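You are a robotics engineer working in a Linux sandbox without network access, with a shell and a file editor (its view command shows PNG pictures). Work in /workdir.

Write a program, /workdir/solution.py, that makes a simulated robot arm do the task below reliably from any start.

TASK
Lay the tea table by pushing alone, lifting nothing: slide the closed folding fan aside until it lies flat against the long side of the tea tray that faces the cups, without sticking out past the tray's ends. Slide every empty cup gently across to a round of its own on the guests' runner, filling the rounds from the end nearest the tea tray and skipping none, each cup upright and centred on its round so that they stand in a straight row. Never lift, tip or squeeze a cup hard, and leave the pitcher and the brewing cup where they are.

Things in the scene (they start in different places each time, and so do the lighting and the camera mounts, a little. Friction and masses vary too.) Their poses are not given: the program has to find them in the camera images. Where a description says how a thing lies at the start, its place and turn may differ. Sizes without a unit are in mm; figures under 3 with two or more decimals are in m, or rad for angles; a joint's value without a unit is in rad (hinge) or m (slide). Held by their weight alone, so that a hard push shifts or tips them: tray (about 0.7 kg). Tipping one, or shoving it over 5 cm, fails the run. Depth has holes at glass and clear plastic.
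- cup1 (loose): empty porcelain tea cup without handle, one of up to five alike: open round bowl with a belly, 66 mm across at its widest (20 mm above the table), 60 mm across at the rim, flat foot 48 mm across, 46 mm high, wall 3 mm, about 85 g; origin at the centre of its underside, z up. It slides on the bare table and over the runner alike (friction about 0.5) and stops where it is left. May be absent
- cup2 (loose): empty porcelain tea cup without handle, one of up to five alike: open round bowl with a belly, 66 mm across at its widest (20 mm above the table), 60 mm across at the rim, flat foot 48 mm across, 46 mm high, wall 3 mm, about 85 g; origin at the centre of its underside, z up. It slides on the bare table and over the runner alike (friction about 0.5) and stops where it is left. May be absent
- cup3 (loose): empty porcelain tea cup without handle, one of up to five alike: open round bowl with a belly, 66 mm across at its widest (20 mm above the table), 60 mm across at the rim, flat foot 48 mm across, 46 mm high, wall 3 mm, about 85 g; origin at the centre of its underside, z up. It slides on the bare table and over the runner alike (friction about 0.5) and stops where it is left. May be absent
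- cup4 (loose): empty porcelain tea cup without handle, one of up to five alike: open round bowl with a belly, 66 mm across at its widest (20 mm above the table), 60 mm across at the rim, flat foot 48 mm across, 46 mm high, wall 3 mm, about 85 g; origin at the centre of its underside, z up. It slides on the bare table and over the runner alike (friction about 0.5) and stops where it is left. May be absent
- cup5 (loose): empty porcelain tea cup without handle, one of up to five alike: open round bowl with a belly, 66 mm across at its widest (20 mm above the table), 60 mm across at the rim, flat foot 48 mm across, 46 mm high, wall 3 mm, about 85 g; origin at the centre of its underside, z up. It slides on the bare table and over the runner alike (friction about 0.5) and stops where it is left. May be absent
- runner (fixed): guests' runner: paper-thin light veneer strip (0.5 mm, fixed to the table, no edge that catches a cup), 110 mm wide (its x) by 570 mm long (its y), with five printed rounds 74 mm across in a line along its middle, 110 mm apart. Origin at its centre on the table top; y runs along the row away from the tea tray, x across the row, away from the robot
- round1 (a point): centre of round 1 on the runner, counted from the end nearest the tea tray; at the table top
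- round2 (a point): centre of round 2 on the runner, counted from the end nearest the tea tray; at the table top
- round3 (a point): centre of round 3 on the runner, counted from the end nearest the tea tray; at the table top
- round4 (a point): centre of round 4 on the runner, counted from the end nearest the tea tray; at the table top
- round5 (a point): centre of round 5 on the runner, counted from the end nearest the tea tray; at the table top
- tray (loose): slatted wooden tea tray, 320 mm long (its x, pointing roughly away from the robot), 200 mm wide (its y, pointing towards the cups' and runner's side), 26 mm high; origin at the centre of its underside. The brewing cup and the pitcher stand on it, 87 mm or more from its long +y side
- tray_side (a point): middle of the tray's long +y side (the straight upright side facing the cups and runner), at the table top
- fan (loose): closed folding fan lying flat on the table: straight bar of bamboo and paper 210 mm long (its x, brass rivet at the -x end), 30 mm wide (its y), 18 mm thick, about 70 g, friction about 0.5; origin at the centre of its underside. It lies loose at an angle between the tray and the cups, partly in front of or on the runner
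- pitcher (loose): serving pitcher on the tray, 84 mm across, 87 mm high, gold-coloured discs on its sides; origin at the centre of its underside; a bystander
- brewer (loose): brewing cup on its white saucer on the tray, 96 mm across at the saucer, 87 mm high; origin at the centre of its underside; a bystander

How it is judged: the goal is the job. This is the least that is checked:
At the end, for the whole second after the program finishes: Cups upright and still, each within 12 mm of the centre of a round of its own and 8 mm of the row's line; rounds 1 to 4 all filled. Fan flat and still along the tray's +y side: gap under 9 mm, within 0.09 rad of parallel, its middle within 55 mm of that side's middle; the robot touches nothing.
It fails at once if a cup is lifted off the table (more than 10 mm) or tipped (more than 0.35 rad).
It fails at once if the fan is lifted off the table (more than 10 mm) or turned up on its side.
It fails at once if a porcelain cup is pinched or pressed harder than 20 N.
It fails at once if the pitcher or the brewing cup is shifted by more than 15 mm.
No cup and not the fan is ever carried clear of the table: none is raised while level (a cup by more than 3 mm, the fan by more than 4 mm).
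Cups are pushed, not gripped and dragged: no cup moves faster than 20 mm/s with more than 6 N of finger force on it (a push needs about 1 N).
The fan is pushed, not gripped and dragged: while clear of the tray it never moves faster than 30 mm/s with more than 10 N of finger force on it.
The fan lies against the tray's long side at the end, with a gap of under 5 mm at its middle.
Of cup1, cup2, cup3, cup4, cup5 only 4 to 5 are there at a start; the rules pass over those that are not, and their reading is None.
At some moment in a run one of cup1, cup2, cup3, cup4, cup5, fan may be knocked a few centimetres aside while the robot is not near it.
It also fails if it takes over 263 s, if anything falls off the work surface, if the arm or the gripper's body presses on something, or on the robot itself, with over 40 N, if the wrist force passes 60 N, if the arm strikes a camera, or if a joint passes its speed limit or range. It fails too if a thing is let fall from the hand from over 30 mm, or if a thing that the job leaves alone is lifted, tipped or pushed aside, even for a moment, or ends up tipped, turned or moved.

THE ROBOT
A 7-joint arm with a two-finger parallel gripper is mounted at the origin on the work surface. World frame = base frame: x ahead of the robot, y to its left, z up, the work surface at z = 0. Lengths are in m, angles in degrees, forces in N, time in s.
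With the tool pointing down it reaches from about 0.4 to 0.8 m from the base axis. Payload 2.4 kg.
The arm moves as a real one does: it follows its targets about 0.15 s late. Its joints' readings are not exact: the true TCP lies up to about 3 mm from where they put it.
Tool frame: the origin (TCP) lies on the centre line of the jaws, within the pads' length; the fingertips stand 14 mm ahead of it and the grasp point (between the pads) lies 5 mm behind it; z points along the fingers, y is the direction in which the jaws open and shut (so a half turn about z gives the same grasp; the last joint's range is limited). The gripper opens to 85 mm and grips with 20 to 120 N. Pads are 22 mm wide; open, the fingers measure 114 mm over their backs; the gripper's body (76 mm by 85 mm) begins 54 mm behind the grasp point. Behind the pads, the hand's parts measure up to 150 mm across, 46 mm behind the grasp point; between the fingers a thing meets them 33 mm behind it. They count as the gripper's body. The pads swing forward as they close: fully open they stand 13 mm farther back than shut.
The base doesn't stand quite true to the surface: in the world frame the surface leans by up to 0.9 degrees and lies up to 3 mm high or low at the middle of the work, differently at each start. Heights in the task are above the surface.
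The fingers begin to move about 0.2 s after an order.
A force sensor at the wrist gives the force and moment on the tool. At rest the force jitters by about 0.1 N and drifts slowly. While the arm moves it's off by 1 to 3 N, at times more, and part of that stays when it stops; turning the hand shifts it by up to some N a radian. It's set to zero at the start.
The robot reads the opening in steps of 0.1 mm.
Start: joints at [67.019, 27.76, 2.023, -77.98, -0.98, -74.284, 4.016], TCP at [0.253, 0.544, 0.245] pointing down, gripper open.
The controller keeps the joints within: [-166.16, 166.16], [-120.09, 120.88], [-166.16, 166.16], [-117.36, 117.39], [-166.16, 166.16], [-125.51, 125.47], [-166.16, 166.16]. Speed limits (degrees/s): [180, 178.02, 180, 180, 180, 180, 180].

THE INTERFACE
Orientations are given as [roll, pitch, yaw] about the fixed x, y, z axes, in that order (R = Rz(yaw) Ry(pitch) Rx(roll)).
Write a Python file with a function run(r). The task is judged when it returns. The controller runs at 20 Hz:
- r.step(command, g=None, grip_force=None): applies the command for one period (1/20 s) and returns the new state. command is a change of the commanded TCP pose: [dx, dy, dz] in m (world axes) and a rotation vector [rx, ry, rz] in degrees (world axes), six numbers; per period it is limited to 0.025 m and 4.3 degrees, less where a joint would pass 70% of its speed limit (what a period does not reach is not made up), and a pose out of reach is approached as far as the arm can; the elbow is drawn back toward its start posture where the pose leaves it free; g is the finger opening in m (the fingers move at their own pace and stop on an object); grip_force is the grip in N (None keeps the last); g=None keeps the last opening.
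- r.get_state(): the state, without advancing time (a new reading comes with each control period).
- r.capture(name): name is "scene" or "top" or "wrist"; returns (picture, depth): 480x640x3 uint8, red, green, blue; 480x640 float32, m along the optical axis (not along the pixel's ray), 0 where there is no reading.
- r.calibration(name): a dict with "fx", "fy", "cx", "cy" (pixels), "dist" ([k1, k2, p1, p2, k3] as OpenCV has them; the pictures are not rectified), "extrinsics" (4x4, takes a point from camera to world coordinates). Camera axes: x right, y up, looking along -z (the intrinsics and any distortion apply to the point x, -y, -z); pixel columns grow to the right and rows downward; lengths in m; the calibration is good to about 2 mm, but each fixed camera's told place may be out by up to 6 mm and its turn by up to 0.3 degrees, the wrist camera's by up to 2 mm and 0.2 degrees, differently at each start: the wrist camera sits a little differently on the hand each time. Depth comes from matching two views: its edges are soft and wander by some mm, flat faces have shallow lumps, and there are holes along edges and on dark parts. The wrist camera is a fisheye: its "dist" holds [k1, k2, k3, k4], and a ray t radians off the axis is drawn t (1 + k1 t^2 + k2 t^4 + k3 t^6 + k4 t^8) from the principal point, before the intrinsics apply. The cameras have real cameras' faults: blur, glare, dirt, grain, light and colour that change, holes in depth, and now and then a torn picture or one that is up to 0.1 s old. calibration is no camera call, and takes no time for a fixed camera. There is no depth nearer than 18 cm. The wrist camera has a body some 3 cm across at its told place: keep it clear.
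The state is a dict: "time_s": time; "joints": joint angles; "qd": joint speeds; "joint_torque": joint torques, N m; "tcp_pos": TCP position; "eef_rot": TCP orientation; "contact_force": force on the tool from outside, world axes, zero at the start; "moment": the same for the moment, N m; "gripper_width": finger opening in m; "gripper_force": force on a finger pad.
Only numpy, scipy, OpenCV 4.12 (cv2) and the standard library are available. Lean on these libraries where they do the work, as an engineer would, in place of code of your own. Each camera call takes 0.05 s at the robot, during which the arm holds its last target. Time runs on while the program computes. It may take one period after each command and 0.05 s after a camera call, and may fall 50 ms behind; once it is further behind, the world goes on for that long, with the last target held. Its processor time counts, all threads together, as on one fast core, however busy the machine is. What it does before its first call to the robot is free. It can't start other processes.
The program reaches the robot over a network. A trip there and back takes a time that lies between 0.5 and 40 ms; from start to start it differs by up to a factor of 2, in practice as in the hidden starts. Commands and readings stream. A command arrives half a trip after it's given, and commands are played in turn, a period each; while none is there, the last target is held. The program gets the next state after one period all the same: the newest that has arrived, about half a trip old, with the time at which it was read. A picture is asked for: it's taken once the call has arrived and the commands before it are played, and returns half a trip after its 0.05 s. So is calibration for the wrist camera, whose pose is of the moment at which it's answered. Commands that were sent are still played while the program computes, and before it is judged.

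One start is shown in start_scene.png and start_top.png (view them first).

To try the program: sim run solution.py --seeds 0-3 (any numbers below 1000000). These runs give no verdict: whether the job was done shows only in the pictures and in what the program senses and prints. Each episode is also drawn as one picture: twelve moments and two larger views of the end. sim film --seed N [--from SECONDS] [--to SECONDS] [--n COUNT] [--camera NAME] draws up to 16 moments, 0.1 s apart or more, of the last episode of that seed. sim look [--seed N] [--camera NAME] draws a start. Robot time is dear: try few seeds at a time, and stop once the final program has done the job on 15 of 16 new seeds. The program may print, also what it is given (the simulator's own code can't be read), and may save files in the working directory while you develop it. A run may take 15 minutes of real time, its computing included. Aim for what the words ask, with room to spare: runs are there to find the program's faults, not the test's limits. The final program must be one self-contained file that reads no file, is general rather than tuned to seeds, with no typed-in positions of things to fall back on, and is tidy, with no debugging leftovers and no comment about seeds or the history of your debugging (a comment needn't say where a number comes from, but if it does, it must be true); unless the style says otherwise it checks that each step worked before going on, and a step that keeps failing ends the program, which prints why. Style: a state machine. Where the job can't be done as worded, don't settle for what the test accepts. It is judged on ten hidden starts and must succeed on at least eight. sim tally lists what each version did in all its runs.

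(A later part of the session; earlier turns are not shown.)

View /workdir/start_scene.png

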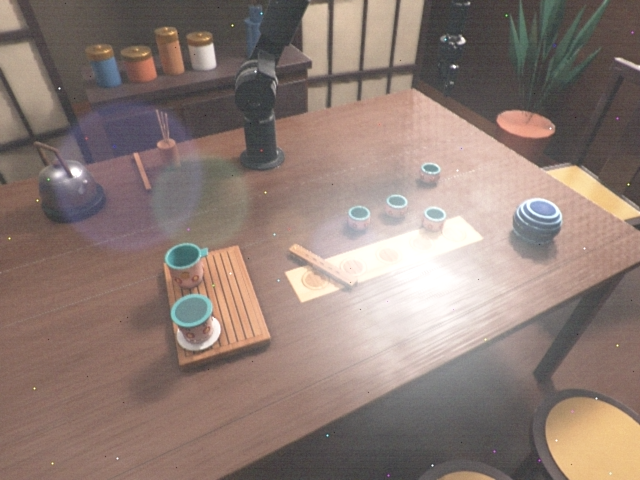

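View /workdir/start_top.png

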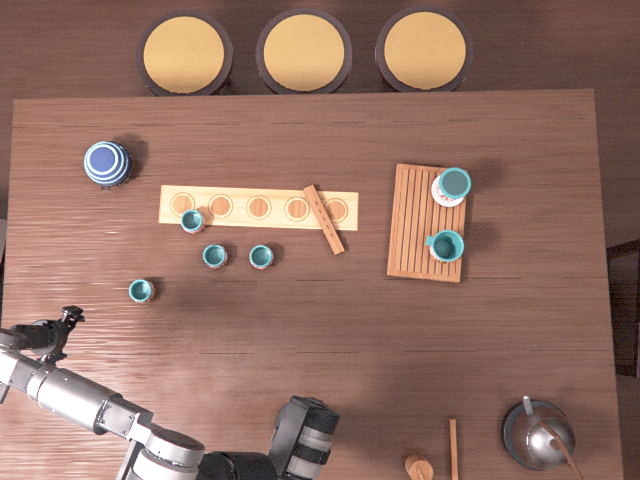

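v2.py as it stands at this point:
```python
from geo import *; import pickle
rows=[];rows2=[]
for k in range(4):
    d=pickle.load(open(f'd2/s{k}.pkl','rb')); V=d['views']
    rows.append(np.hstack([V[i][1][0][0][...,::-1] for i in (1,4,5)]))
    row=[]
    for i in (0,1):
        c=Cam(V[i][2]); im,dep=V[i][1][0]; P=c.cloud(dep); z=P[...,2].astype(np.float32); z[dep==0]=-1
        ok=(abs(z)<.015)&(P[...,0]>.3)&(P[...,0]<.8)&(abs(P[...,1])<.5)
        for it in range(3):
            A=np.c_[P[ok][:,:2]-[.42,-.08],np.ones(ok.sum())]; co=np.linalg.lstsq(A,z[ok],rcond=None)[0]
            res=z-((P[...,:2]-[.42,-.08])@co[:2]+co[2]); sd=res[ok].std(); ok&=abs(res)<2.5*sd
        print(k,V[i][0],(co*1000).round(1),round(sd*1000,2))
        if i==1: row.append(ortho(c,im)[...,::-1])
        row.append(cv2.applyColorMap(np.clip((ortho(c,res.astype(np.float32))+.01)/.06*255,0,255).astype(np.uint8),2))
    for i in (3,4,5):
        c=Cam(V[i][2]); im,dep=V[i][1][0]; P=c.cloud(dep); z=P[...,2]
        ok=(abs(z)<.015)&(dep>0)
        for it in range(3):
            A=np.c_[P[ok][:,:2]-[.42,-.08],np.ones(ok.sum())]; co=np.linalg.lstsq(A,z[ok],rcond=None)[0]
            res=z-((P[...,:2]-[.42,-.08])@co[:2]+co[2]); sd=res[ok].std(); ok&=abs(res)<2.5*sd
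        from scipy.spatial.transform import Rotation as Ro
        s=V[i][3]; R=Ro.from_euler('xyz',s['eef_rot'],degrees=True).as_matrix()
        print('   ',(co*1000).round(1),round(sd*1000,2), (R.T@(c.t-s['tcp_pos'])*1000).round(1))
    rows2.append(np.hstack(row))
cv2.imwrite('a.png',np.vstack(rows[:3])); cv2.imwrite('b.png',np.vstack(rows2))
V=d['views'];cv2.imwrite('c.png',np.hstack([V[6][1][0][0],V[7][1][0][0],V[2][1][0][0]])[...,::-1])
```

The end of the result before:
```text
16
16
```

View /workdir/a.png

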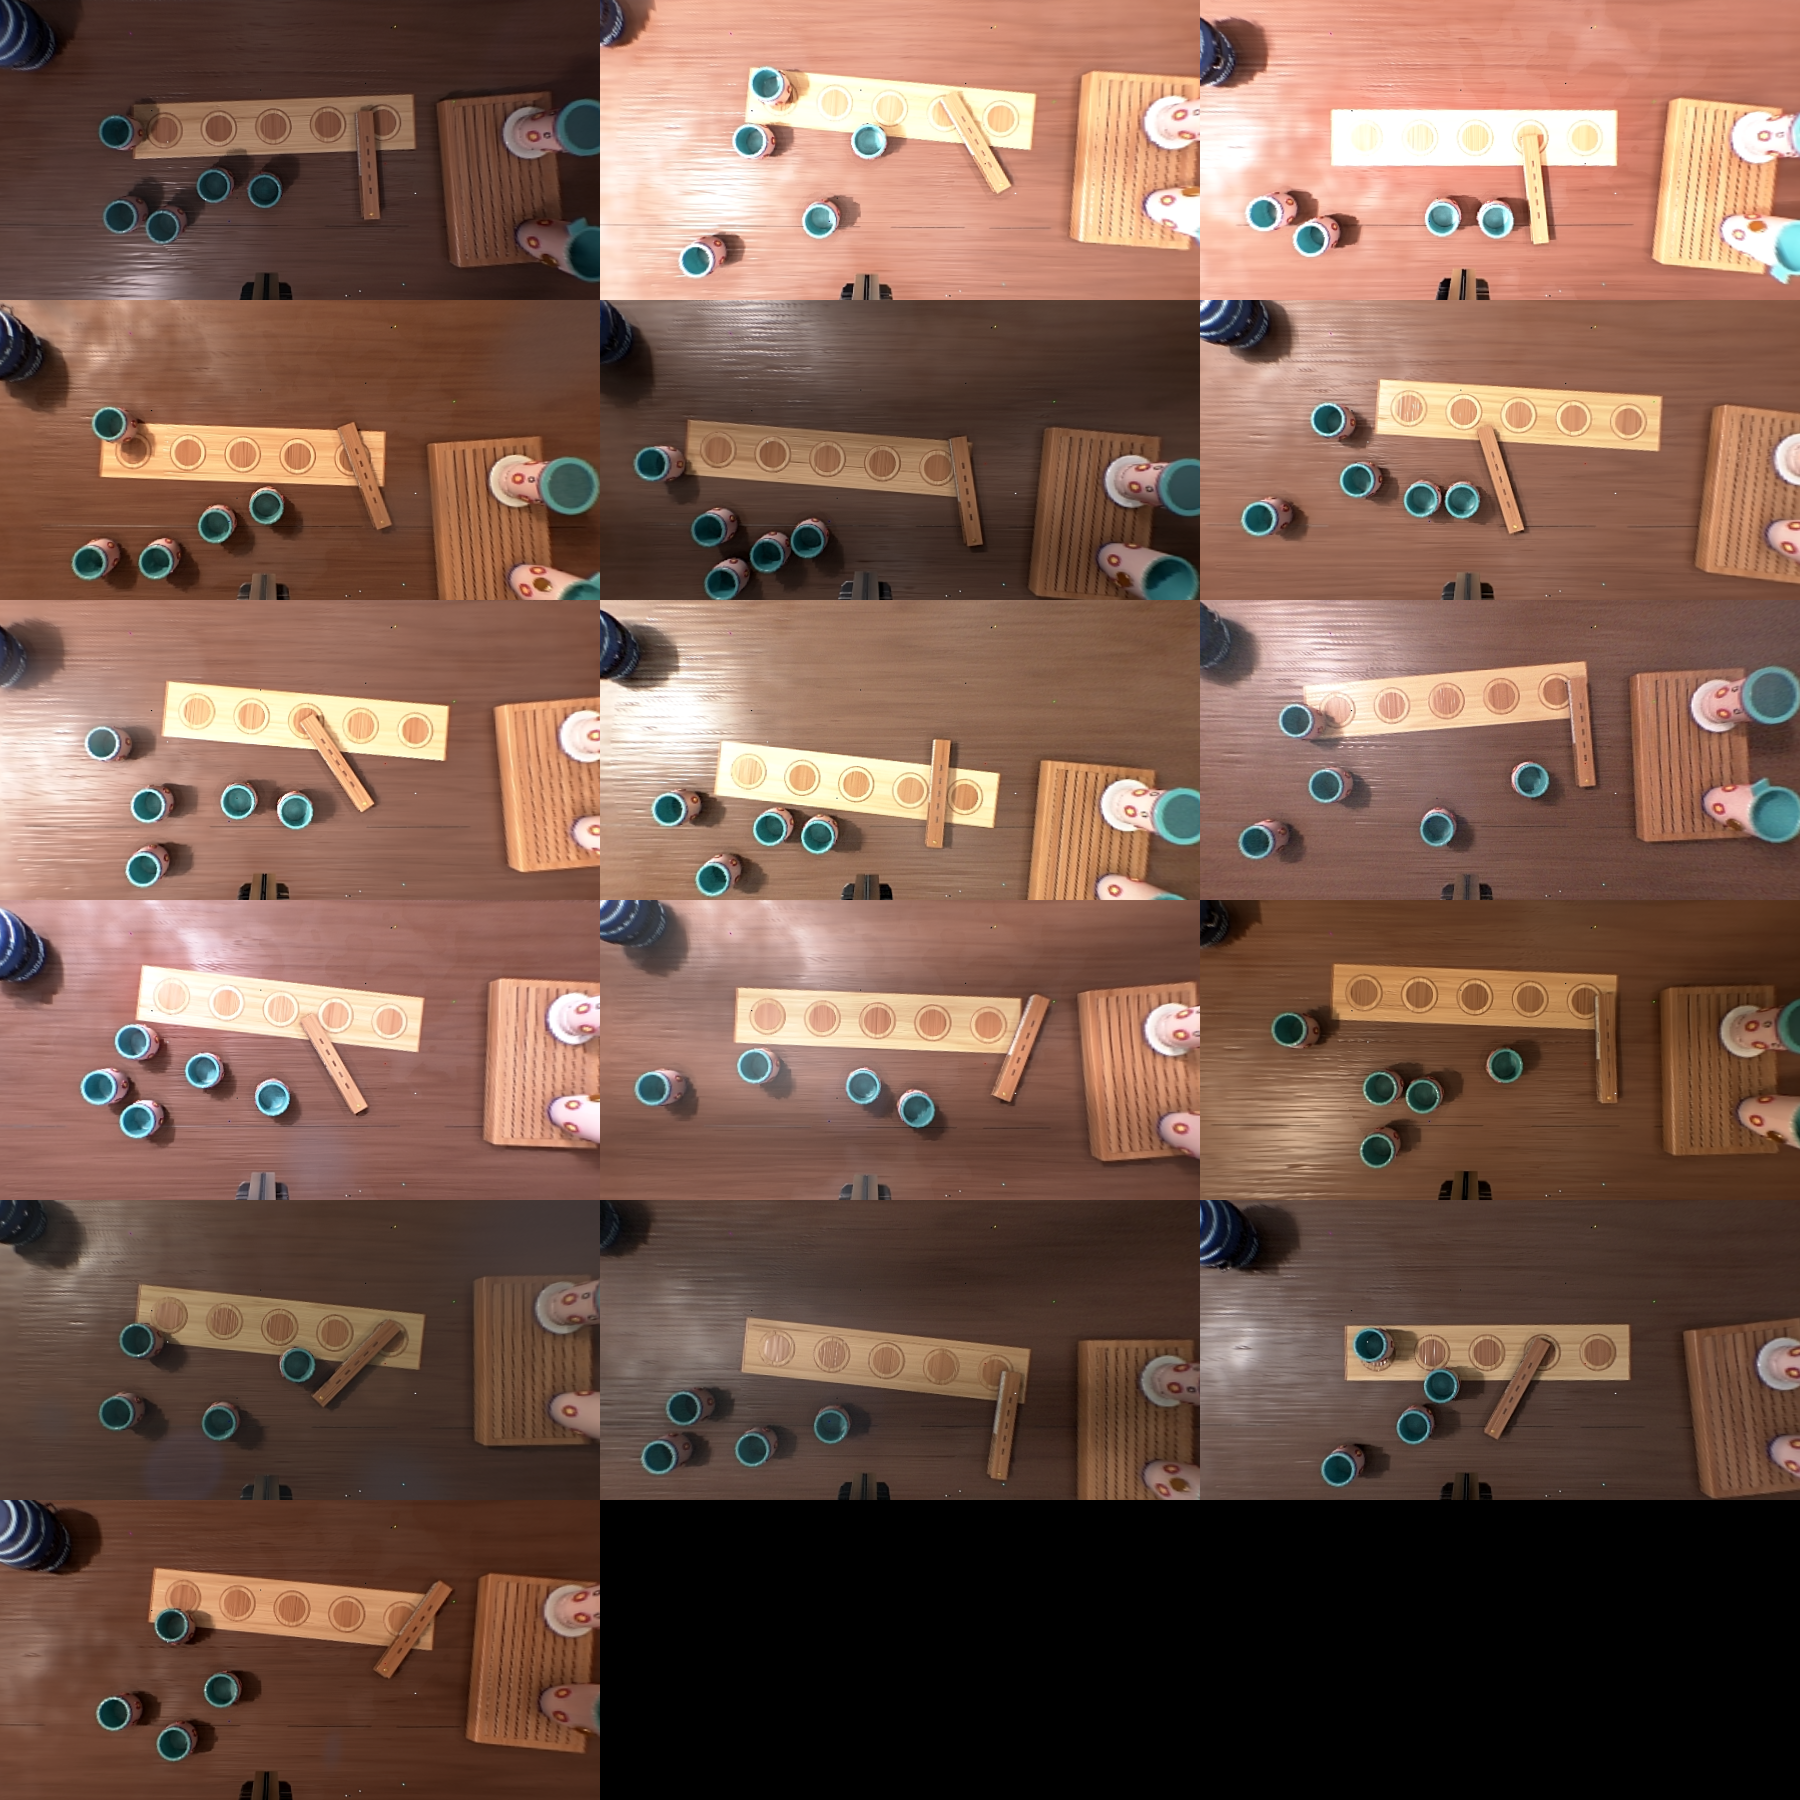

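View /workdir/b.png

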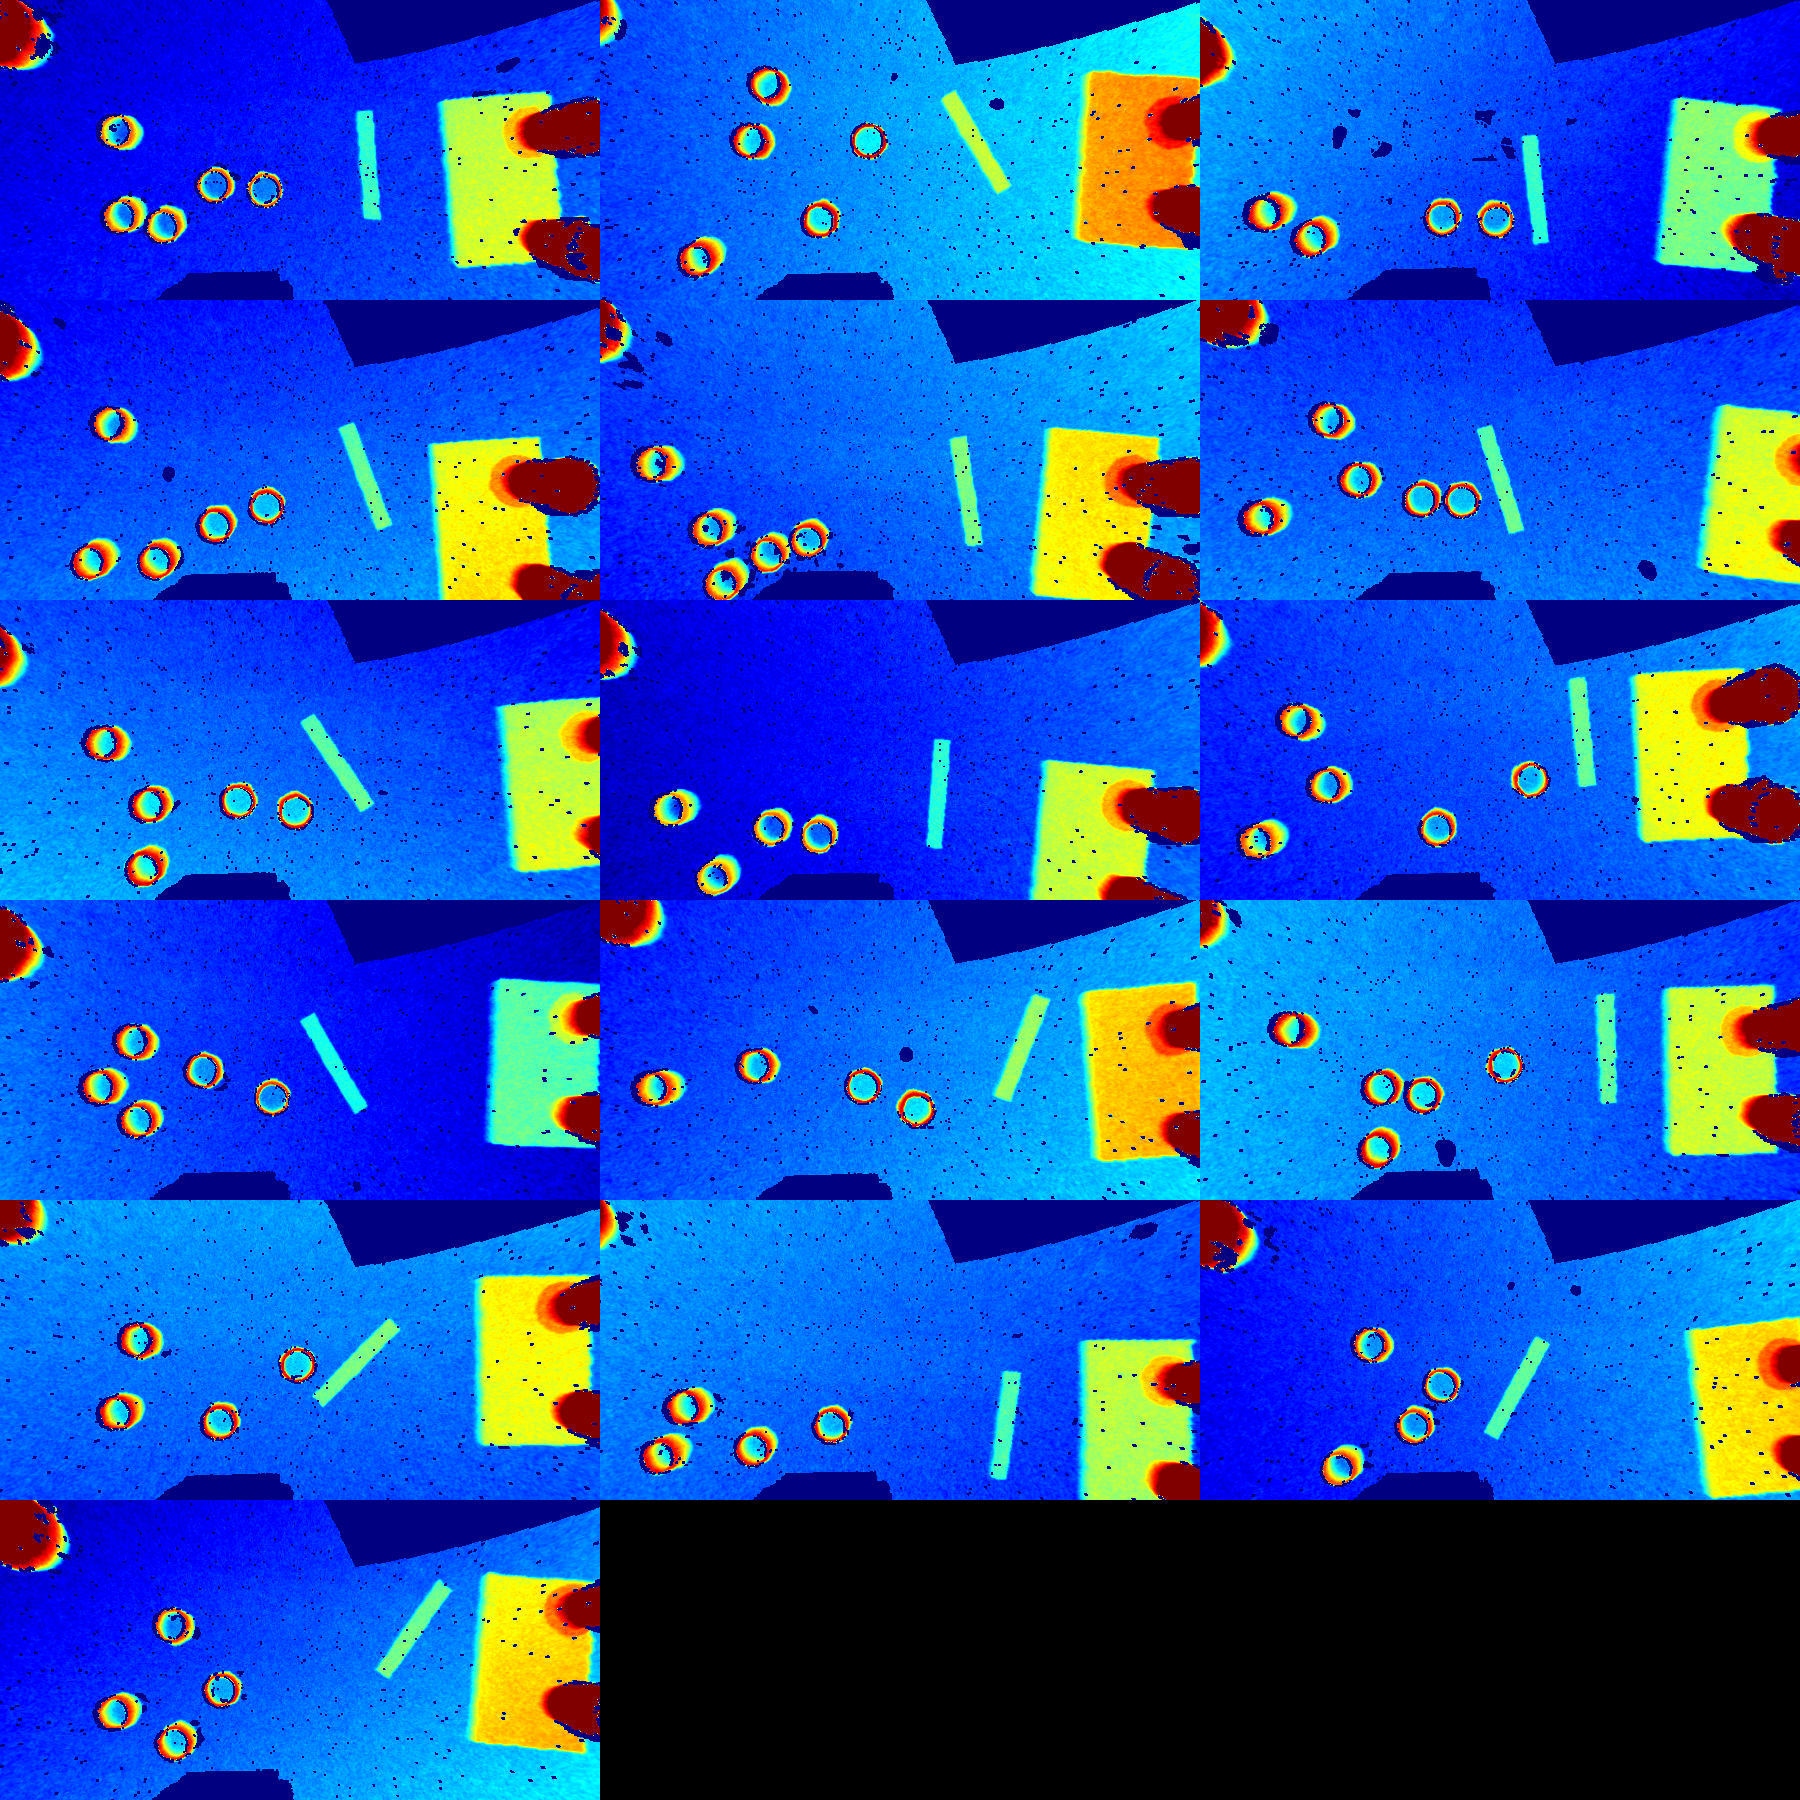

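```bash
cd /workdir; cat > p_head.py <<'E'
"""Lay the tea table by pushing: the fan against the tray, the cups onto the runner's rounds.

A state machine repeats look -> decide -> one push. Each look is taken with the wrist camera from
above the work, so every push is checked by the next look, and a knocked thing is put right.
Cups ride in the notch between the half-open fingers; the fan is pushed with the fingers spread.
All geometry is in the table frame: the world frame, levelled onto the measured table top.
"""
from collections import namedtuple
from functools import lru_cache

import cv2
import numpy as np
from scipy import ndimage
from scipy.optimize import least_squares
from scipy.spatial.transform import Rotation

# Things (m)
CUP_RADIUS, CUP_HEIGHT, CUP_WALL = 0.033, 0.046, 0.003
CUP_PROFILE = ([0.0, 0.020, 0.046], [0.024, 0.033, 0.030])  # heights, outer radii
CUP_COUNTS = (4, 5)
FAN_HALF, FAN_HEIGHT = np.array([0.105, 0.015]), 0.018
TRAY_HALF, TRAY_HEIGHT = np.array([0.160, 0.100]), 0.026
RUNNER_HALF = np.array([0.055, 0.285])
ROUND_OFFSETS = 0.110 * np.arange(-2, 3)
ROUND_RADIUS, ROUND_INNER_RADIUS = 0.037, 0.026
TALL = 0.060  # anything higher than this is a bystander

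# Top-down map of the work area: rows run along x, columns along y
CELL = 0.002
MAP_ORIGIN = np.array([0.18, -0.70])
MAP_SHAPE = (340, 680)

E
cat > p_see.py <<'E'

class Failure(Exception):
    """A step did not work; the message says why."""


# ---------------------------------------------------------------- plane geometry

def unit(angle):
    return np.stack([np.cos(angle), np.sin(angle)], axis=-1)


def left_of(v):
    return np.stack([-v[..., 1], v[..., 0]], axis=-1)


def bearing(v):
    return np.arctan2(v[..., 1], v[..., 0])


def length(v):
    return np.linalg.norm(v, axis=-1)


def wrap(angle, period=2 * np.pi):
    return (angle + period / 2) % period - period / 2


class Rect(namedtuple("Rect", "centre angle half")):
    """A rectangle on the table."""

    @property
    def axes(self):
        return np.array([unit(self.angle), left_of(unit(self.angle))])

    def to_local(self, points):
        return (points - self.centre) @ self.axes.T

    def to_table(self, points):
        return self.centre + np.asarray(points) @ self.axes

    def distance(self, points):
        """Signed distance from the outline, negative inside."""
        excess = np.abs(self.to_local(points)) - self.half
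        return length(np.maximum(excess, 0)) + np.minimum(excess.max(axis=-1), 0)


# ---------------------------------------------------------------- perception

MAP_POINTS = MAP_ORIGIN + CELL * np.moveaxis(np.indices(MAP_SHAPE), 0, -1)


def map_cells(points):
    cells = np.rint((points - MAP_ORIGIN) / CELL).astype(int)
    return tuple(np.moveaxis(np.clip(cells, 0, np.array(MAP_SHAPE) - 1), -1, 0))


def occupancy(points):
    grid = np.zeros(MAP_SHAPE, np.uint8)
    grid[map_cells(points[:, :2])] = 1
    grid[[0, -1], :] = grid[:, [0, -1]] = 0
    return grid


def kernel_points(reach):
    n = int(reach / CELL)
    return CELL * np.moveaxis(np.mgrid[-n:n + 1, -n:n + 1], 0, -1)


def correlate(grid, kernel):
    return cv2.filter2D(grid.astype(np.float32), -1, kernel.astype(np.float32),
                        borderType=cv2.BORDER_CONSTANT)


class Lens:
    """The wrist camera's fisheye model."""

    def __init__(self, cal):
        self.matrix = np.array([[cal["fx"], 0, cal["cx"]], [0, cal["fy"], cal["cy"]], [0, 0, 1.0]])
        self.dist = np.asarray(cal["dist"], float)
        pixels = np.indices((480, 640), float)[::-1].reshape(2, -1).T.copy()
        rays = cv2.fisheye.undistortPoints(pixels[:, None], self.matrix, self.dist).reshape(480, 640, 2)
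        rays[length(rays) > np.tan(np.radians(72))] = np.nan
        self.rays = np.dstack([rays, np.ones((480, 640))]).astype(np.float32)

    def project(self, points):
        flat = points.reshape(-1, 3)
        normalised = flat[:, :2] / np.maximum(flat[:, 2:], 1e-3)
        pixels = cv2.fisheye.distortPoints(normalised[:, None], self.matrix, self.dist)
        return pixels.reshape(*points.shape[:-1], 2).astype(np.float32)


class View:
    """Three wrist frames from one pose, merged, and placed in the table frame."""

    def __init__(self, lens, frames, camera_to_table):
        self.lens = lens
        self.rotation = camera_to_table[:3, :3] @ np.diag([1.0, -1.0, -1.0])
        self.origin = camera_to_table[:3, 3]
        self.picture = self.median(*(picture for picture, _ in frames))
        depth = self.median(*(depth for _, depth in frames))
        depth = np.where(depth > 0, depth, np.nan)
        cloud = (lens.rays * depth[..., None]) @ self.rotation.T + self.origin
        self.heights = cloud[..., 2].astype(np.float32)
        self.points = cloud[np.isfinite(self.heights)]

    @staticmethod
    def median(a, b, c):
        return np.maximum(np.minimum(a, b), np.minimum(np.maximum(a, b), c))

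    def between(self, low, high):
        return self.points[(self.points[:, 2] > low) & (self.points[:, 2] < high)]

    def sample(self, image, grid, z):
        """The image's values where a grid of table points, raised to height z, is seen."""
        points = np.dstack([grid, np.broadcast_to(z, grid.shape[:2])])
        pixels = self.lens.project((points - self.origin) @ self.rotation)
        return cv2.remap(image, pixels, None, cv2.INTER_LINEAR, borderValue=np.nan)

    def top_face(self, z):
        """Map: 1 where a surface is seen at height z, -1 where a lower one is, otherwise 0."""
        above = self.sample(self.heights, MAP_POINTS, z) - z
        return (np.abs(above) < 0.004).astype(np.float32) - (above < -0.008)


def fit_table(view):
    """The transform that levels the view's frame onto the table top."""
    points = view.between(-0.02, 0.02)[::5]
    points = points[(np.abs(points[:, :2] - view.origin[:2]) < [0.25, 0.40]).all(axis=1)]
    if len(points) < 1000:
        raise Failure("the table top is not seen")
    design = np.c_[points[:, :2], np.ones(len(points))]
    keep = np.ones(len(points), bool)
    for tolerance in (0.008, 0.004, 0.003, 0.002):
        slope_x, slope_y, offset = plane = np.linalg.lstsq(design[keep], points[keep, 2], rcond=None)[0]
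        keep = np.abs(design @ plane - points[:, 2]) < tolerance
    if keep.mean() < 0.5:
        raise Failure("the table top does not look flat")
    level = np.eye(4)
    level[:3, :3] = Rotation.from_rotvec([-slope_y, slope_x, 0]).as_matrix()
    level[2, 3] = -offset
    return level


def bystander_distances(view):
    """Map of the distance to the nearest tall thing."""
    tall = occupancy(view.between(TALL, 0.25))
    tall &= correlate(tall, np.ones((7, 7))) > 4.5
    return CELL * cv2.distanceTransform(1 - tall, cv2.DIST_L2, 5)


def fit_cup(view, walls, centre):
    """Fit the cup's wall: it is seen from outside on the camera's side, from inside opposite."""
    for _ in range(2):
        near = walls[np.abs(length(walls[:, :2] - centre) - 0.030) < 0.007]
        outer = np.einsum("ij,ij->i", near[:, :2] - centre, view.origin[:2] - near[:, :2]) > 0
        radius = np.interp(near[:, 2], *CUP_PROFILE) - np.where(outer, 0, CUP_WALL)
        centre = least_squares(lambda p: length(near[:, :2] - p[:2]) - radius - p[2],
                               [*centre, 0], loss="soft_l1", f_scale=0.001).x[:2]
    return centre


def find_cups(view, bystanders):
    """Centres of the hollow rings that stand at the height of a cup's upper wall."""
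    walls = view.between(0.031, CUP_HEIGHT + 0.006)
    walls = walls[bystanders[map_cells(walls[:, :2])] > 0.030]
    radius = length(kernel_points(0.036))
    ring, hollow = np.abs(radius - 0.029) < 0.002, radius < 0.018
    score = correlate(cv2.dilate(occupancy(walls), np.ones((3, 3))),
                      ring / ring.sum() - hollow / hollow.sum())
    cups = []
    while score.max() > 0.55:
        centre = MAP_POINTS[np.unravel_index(score.argmax(), MAP_SHAPE)]
        score[length(MAP_POINTS - centre) < 0.055] = 0
        cups.append(fit_cup(view, walls, centre))
    return np.reshape(cups, (-1, 2))


def best_match(grid, template, reach, angles):
    """Score, centre and angle where template(local points) best fits the map, at half resolution."""
    coarse = cv2.blur(grid.astype(np.float32), (3, 3))[::2, ::2]
    points = 2 * kernel_points(reach / 2)
    best = (-np.inf, None, None)
    for angle in angles:
        score = correlate(coarse, template(Rect(0, angle, 0).to_local(points)))
        cell = np.unravel_index(score.argmax(), score.shape)
        if score[cell] > best[0]:
            best = (score[cell], MAP_POINTS[::2, ::2][cell], angle)
    return best


def outline_samples(half, spacing):
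    """Points along a rectangle's sides, clear of its corners, and the outward normals there."""
    points, normals = [], []
    for normal in np.array([[1.0, 0], [-1, 0], [0, 1], [0, -1]]):
        along = left_of(normal)
        extent = abs(along @ half) - 0.006
        for s in np.linspace(-extent, extent, max(5, int(2 * extent / spacing))):
            points.append(normal * half + s * along)
            normals.append(normal)
    return np.array(points), np.array(normals)


def shift_to_edges(rect, points, normals, offsets):
    """Move the rectangle so that its local edge points shift by the measured offsets."""
    design = np.c_[normals, np.einsum("ij,ij->i", left_of(points), normals)]
    prior = 0.05 * np.diag([1, 1, 0.1])
    step = least_squares(lambda p: np.r_[design @ p - offsets, prior @ p], np.zeros(3),
                         loss="soft_l1", f_scale=0.0007).x
    return Rect(rect.to_table(step[:2]), rect.angle + step[2], rect.half)


def find_box(view, face, half, height, angles, name):
    """Find a flat-topped box by its top face, then fit its sides to the steps in the depth."""
    def template(local):
        distance = Rect(0, 0, half).distance(local)
        inside, around = distance < 0, (distance > 0.003) & (distance < 0.015)
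        return inside / inside.sum() - 0.5 * around / around.sum()

    score, centre, angle = best_match(face, template, length(half) + 0.016, angles)
    if score < 0.65:
        raise Failure(f"the {name} is not seen")
    rect = Rect(centre, angle, half)
    points, normals = outline_samples(half, 0.005)
    across = np.linspace(-0.010, 0.010, 41)
    for _ in range(3):
        edge, outward = rect.to_table(points), normals @ rect.axes
        # Half height is crossed midway up a side that faces the camera, else at its top edge.
        facing = np.einsum("ij,ij->i", view.origin[:2] - edge, outward) > 0
        z = np.where(facing, height / 2, height)[:, None]
        profile = view.sample(view.heights, edge[:, None] + across[:, None] * outward[:, None], z) / height
        good = (np.isfinite(profile).all(axis=1) & (np.abs(profile[:, 0] - 1) < 0.25)
                & (profile[:, -1] < 0.25))
        if good.sum() < 15:
            raise Failure(f"the {name}'s sides are not seen")
        offsets = across[0] + (across[1] - across[0]) * ((profile[good] > 0.5).sum(axis=1) - 0.5)
        rect = shift_to_edges(rect, points[good], normals[good], offsets)
    return rect


def find_tray(view):
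    angles = np.radians(np.arange(-30, 31, 3))
    return find_box(view, view.top_face(TRAY_HEIGHT), TRAY_HALF, TRAY_HEIGHT, angles, "tray")


def find_fan(view, tray):
    face = view.top_face(FAN_HEIGHT)
    face[tray.distance(MAP_POINTS) < 0.002] = -1
    return find_box(view, face, FAN_HALF, FAN_HEIGHT, np.radians(np.arange(-90, 90, 4)), "fan")


def find_runner(view):
    """Find the light strip with its five darker rounds, then fit its outline and the rounds' discs."""
    def template(local):
        distance = Rect(0, 0, RUNNER_HALF).distance(local)
        radius = length(local[..., None, :] - np.c_[0 * ROUND_OFFSETS, ROUND_OFFSETS]).min(axis=-1)
        light = (distance < 0) & (radius > ROUND_RADIUS)
        around, discs = (distance > 0) & (distance < 0.020), radius < ROUND_INNER_RADIUS
        ends = np.abs(local[..., 1]) > RUNNER_HALF[1] - 0.020
        parts = ((light, 1.0), (around, -0.6), (discs, -0.4), (light & ends, 0.15), (around & ends, -0.15))
        return sum(weight * part / part.sum() for part, weight in parts)

    brightness = np.log(view.picture[..., :2].astype(np.float32).mean(axis=2) * 0
                        + view.picture[..., 1].astype(np.float32) + 10)
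    raised = cv2.dilate((view.heights > 0.007).astype(np.uint8), np.ones((5, 5)))
    brightness[raised > 0] = np.nan
    flat = view.sample(brightness, MAP_POINTS, 0.0)
    seen = np.isfinite(flat)
    flat = np.nan_to_num(flat)
    surround = cv2.blur(flat, (91, 91)) / np.maximum(cv2.blur(seen.astype(np.float32), (91, 91)), 1e-3)
    contrast = np.clip(flat - surround, -0.4, 0.4) * seen
    _, centre, angle = best_match(contrast, template, 0.315, np.radians(np.arange(-24, 25, 1.5)))

    rect = Rect(centre, angle, RUNNER_HALF)
    points, normals = outline_samples(RUNNER_HALF, 0.008)
    lighter_inside = np.ones(len(points))
    spokes = unit(np.linspace(0, 2 * np.pi, 24, endpoint=False))
    for offset in ROUND_OFFSETS:
        points = np.r_[points, [0, offset] + ROUND_INNER_RADIUS * spokes]
        normals = np.r_[normals, spokes]
        lighter_inside = np.r_[lighter_inside, -np.ones(len(spokes))]
    for reach in (0.010, 0.005, 0.004):
        across = np.linspace(-reach, reach, 41)
        probes = rect.to_table(points[:, None] + across[:, None] * normals[:, None])
        slope = ndimage.gaussian_filter1d(view.sample(brightness, probes, 0.0), 0.02 / reach, order=1,
                                          mode="nearest") * -lighter_inside[:, None]
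        good = np.isfinite(slope).all(axis=1)
        offsets = across[slope[good].argmax(axis=1)]
        rect = shift_to_edges(rect, points[good], normals[good], offsets)
    agreement = np.mean(np.abs(offsets) < 0.002)
    DBG['runner']=(agreement,good.mean(),np.median(offsets[lighter_inside[good]<0]),np.median(offsets[lighter_inside[good]>0]),
       [round(float(np.mean(np.abs(offsets[(lighter_inside[good]<0)&(abs(points[good][:,1]-o)<.04)])<.002)),1) for o in ROUND_OFFSETS])
    return rect

DBG={}
E
cat > t_see.py <<'E'
import pickle,glob,time
exec(open('p_head.py').read()+open('p_see.py').read())
cv2.setNumThreads(1)
data=[pickle.load(open(f,'rb')) for f in sorted(glob.glob('d3/*'))]
for k in range(4):
    v=pickle.load(open(f'd2/s{k}.pkl','rb'))['views'][1]; data.append((v[1]+v[1][:1],v[2]))
lens=Lens(data[0][1]); out=[]; crops=[]
for fr,cal in data:
    E=cal['extrinsics']; T=[time.time()]
    lv=fit_table(View(lens,fr,E)); T.append(time.time()); v=View(lens,fr,lv@E); T.append(time.time())
    by=bystander_distances(v); cups=find_cups(v,by); T.append(time.time())
    tray=find_tray(v); T.append(time.time()); fan=find_fan(v,tray); T.append(time.time()); run=find_runner(v); T.append(time.time())
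    print(len(cups),np.diff(T).round(2),np.round(DBG['runner'][:4],4),DBG['runner'][4], np.abs(lv[2,3]).round(4), fit_table(v)[2].round(4))
    im=np.ascontiguousarray(v.sample(v.picture,MAP_POINTS,0.)[...,::-1])
    def px(p): return ((p-MAP_ORIGIN)/CELL*16)[...,::-1].round().astype(np.int32)
    for R in (tray,fan,run): cv2.polylines(im,[px(R.to_table(R.half*[[1,1],[1,-1],[-1,-1],[-1,1]]))],True,(0,255,0),1,shift=4)
    for c in cups: cv2.circle(im,tuple(px(c)),16*16,(255,0,0),1,shift=4)
    out.append(im[::-1,::-1][30:])
    g=kernel_points(.16)/4
    for c in cups[[0,-1]]:
        cr=np.ascontiguousarray(v.sample(v.picture,c+g,.046)[...,::-1]); cv2.circle(cr,(80,80),60,(0,0,255),1); crops.append(cr[::-1,::-1])
out+=[out[0]*0]
cv2.imwrite('a.png',np.vstack([np.hstack(out[i:i+3]) for i in range(0,21,3)]))
cv2.imwrite('b.png',np.vstack([np.hstack(crops[i:i+10]) for i in range(0,40,10)]))
E
python3 t_see.py
```

View /workdir/a.png

View /workdir/b.png

```text
5 [0.03 0.02 0.06 0.11 0.23 0.37] [9.651e-01 9.149e-01 8.000e-04 2.000e-04] [0.9, 1.0, 1.0, 1.0, 0.8] 0.0001 [ 0.e+00 -1.e-04  1.e+00 -0.e+00]
5 [0.02 0.02 0.04 0.1  0.22 0.4 ] [1.00e+00 7.34e-01 6.00e-04 0.00e+00] [1.0, 1.0, 1.0, 1.0, 1.0] 0.0045 [ 0.e+00  1.e-04  1.e+00 -0.e+00]
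4 [0.02 0.01 0.05 0.13 0.22 0.4 ] [9.011e-01 9.326e-01 3.000e-04 1.000e-03] [1.0, 1.0, 1.0, 0.7, 0.8] 0.0058 [ 0. -0.  1. -0.]
5 [0.02 0.01 0.04 0.1  0.22 0.4 ] [1.000e+00 8.156e-01 8.000e-04 0.000e+00] [1.0, 1.0, 1.0, 1.0, 1.0] 0.0069 [-0. -0.  1.  0.]
5 [0.02 0.01 0.04 0.1  0.23 0.4 ] [9.721e-01 8.901e-01 8.000e-04 0.000e+00] [1.0, 1.0, 0.9, 1.0, 0.8] 0.0018 [ 1.e-04  0.e+00  1.e+00 -1.e-04]
5 [0.02 0.01 0.04 0.11 0.22 0.36] [9.709e-01 9.752e-01 6.000e-04 0.000e+00] [1.0, 1.0, 1.0, 1.0, 0.8] 0.0048 [ 0.  0.  1. -0.]
5 [0.02 0.01 0.04 0.1  0.21 0.36] [9.962e-01 9.291e-01 6.000e-04 2.000e-04] [1.0, 1.0, 1.0, 1.0, 1.0] 0.0072 [-1.e-04 -0.e+00  1.e+00  0.e+00]
4 [0.01 0.01 0.03 0.09 0.21 0.36] [9.667e-01 9.574e-01 8.000e-04 4.000e-04] [1.0, 1.0, 1.0, 1.0, 0.8] 0.0052 [ 1.e-04  0.e+00  1.e+00 -0.e+00]
5 [0.01 0.01 0.04 0.1  0.21 0.37] [9.631e-01 8.652e-01 8.000e-04 0.000e+00] [1.0, 1.0, 1.0, 1.0, 0.8] 0.0032 [ 0. -0.  1. -0.]
5 [0.02 0.01 0.04 0.11 0.24 0.43] [9.064e-01 9.468e-01 8.000e-04 6.000e-04] [0.8, 1.0, 1.0, 1.0, 0.7] 0.0029 [-0.  0.  1.  0.]
4 [0.01 0.01 0.04 0.1  0.26 0.39] [9.663e-01 9.468e-01 1.000e-03 2.000e-04] [0.9, 1.0, 1.0, 1.0, 0.8] 0.0053 [-1.e-04 -0.e+00  1.e+00  0.e+00]
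5 [0.02 0.01 0.04 0.11 0.23 0.4 ] [9.502e-01 9.255e-01 8.000e-04 0.000e+00] [0.9, 1.0, 1.0, 1.0, 1.0] 0.0014 [ 1.e-04  0.e+00  1.e+00 -1.e-04]
4 [0.02 0.01 0.04 0.11 0.24 0.39] [9.099e-01 8.262e-01 1.000e-03 4.000e-04] [0.8, 1.0, 0.9, 0.8, 0.6] 0.0033 [ 1.e-04 -0.e+00  1.e+00 -0.e+00]
4 [0.02 0.01 0.03 0.1  0.2  0.38] [0.9251 0.9468 0.0012 0.    ] [0.9, 0.9, 1.0, 0.9, 0.5] 0.0035 [ 0. -0.  1. -0.]
4 [0.02 0.01 0.03 0.1  0.21 0.38] [9.526e-01 7.482e-01 8.000e-04 2.000e-04] [1.0, 1.0, 1.0, 1.0, nan] 0.0022 [-0.e+00  1.e-04  1.e+00  0.e+00]
4 [0.02 0.01 0.03 0.1  0.22 0.41] [9.958e-01 8.369e-01 1.200e-03 2.000e-04] [1.0, 1.0, 1.0, 1.0, 1.0] 0.0083 [-0.  0.  1.  0.]
4 [0.02 0.01 0.04 0.12 0.22 0.37] [9.344e-01 8.652e-01 1.000e-03 4.000e-04] [0.7, 1.0, 1.0, 1.0, 0.6] 0.0054 [ 1.e-04  1.e-04  1.e+00 -1.e-04]
4 [0.02 0.01 0.03 0.1  0.26 0.42] [9.739e-01 9.504e-01 6.000e-04 8.000e-04] [1.0, 0.9, 1.0, 1.0, 1.0] 0.0027 [-1.e-04 -0.e+00  1.e+00  1.e-04]
5 [0.02 0.01 0.04 0.1  0.22 0.37] [9.294e-01 9.539e-01 8.000e-04 2.000e-04] [1.0, 1.0, 1.0, 1.0, 1.0] 0.0085 [ 1.e-04  1.e-04  1.e+00 -0.e+00]
4 [0.02 0.01 0.03 0.1  0.22 0.4 ] [9.738e-01 8.121e-01 8.000e-04 2.000e-04] [1.0, 1.0, 1.0, 0.9, 1.0] 0.0015 [-1.e-04  1.e-04  1.e+00  0.e+00]
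numpy/_core/fromnumeric.py:3860: RuntimeWarning: Mean of empty slice.
  return _methods._mean(a, axis=axis, dtype=dtype,
numpy/_core/_methods.py:144: RuntimeWarning: invalid value encountered in scalar divide
  ret = ret.dtype.type(ret / rcount)
```

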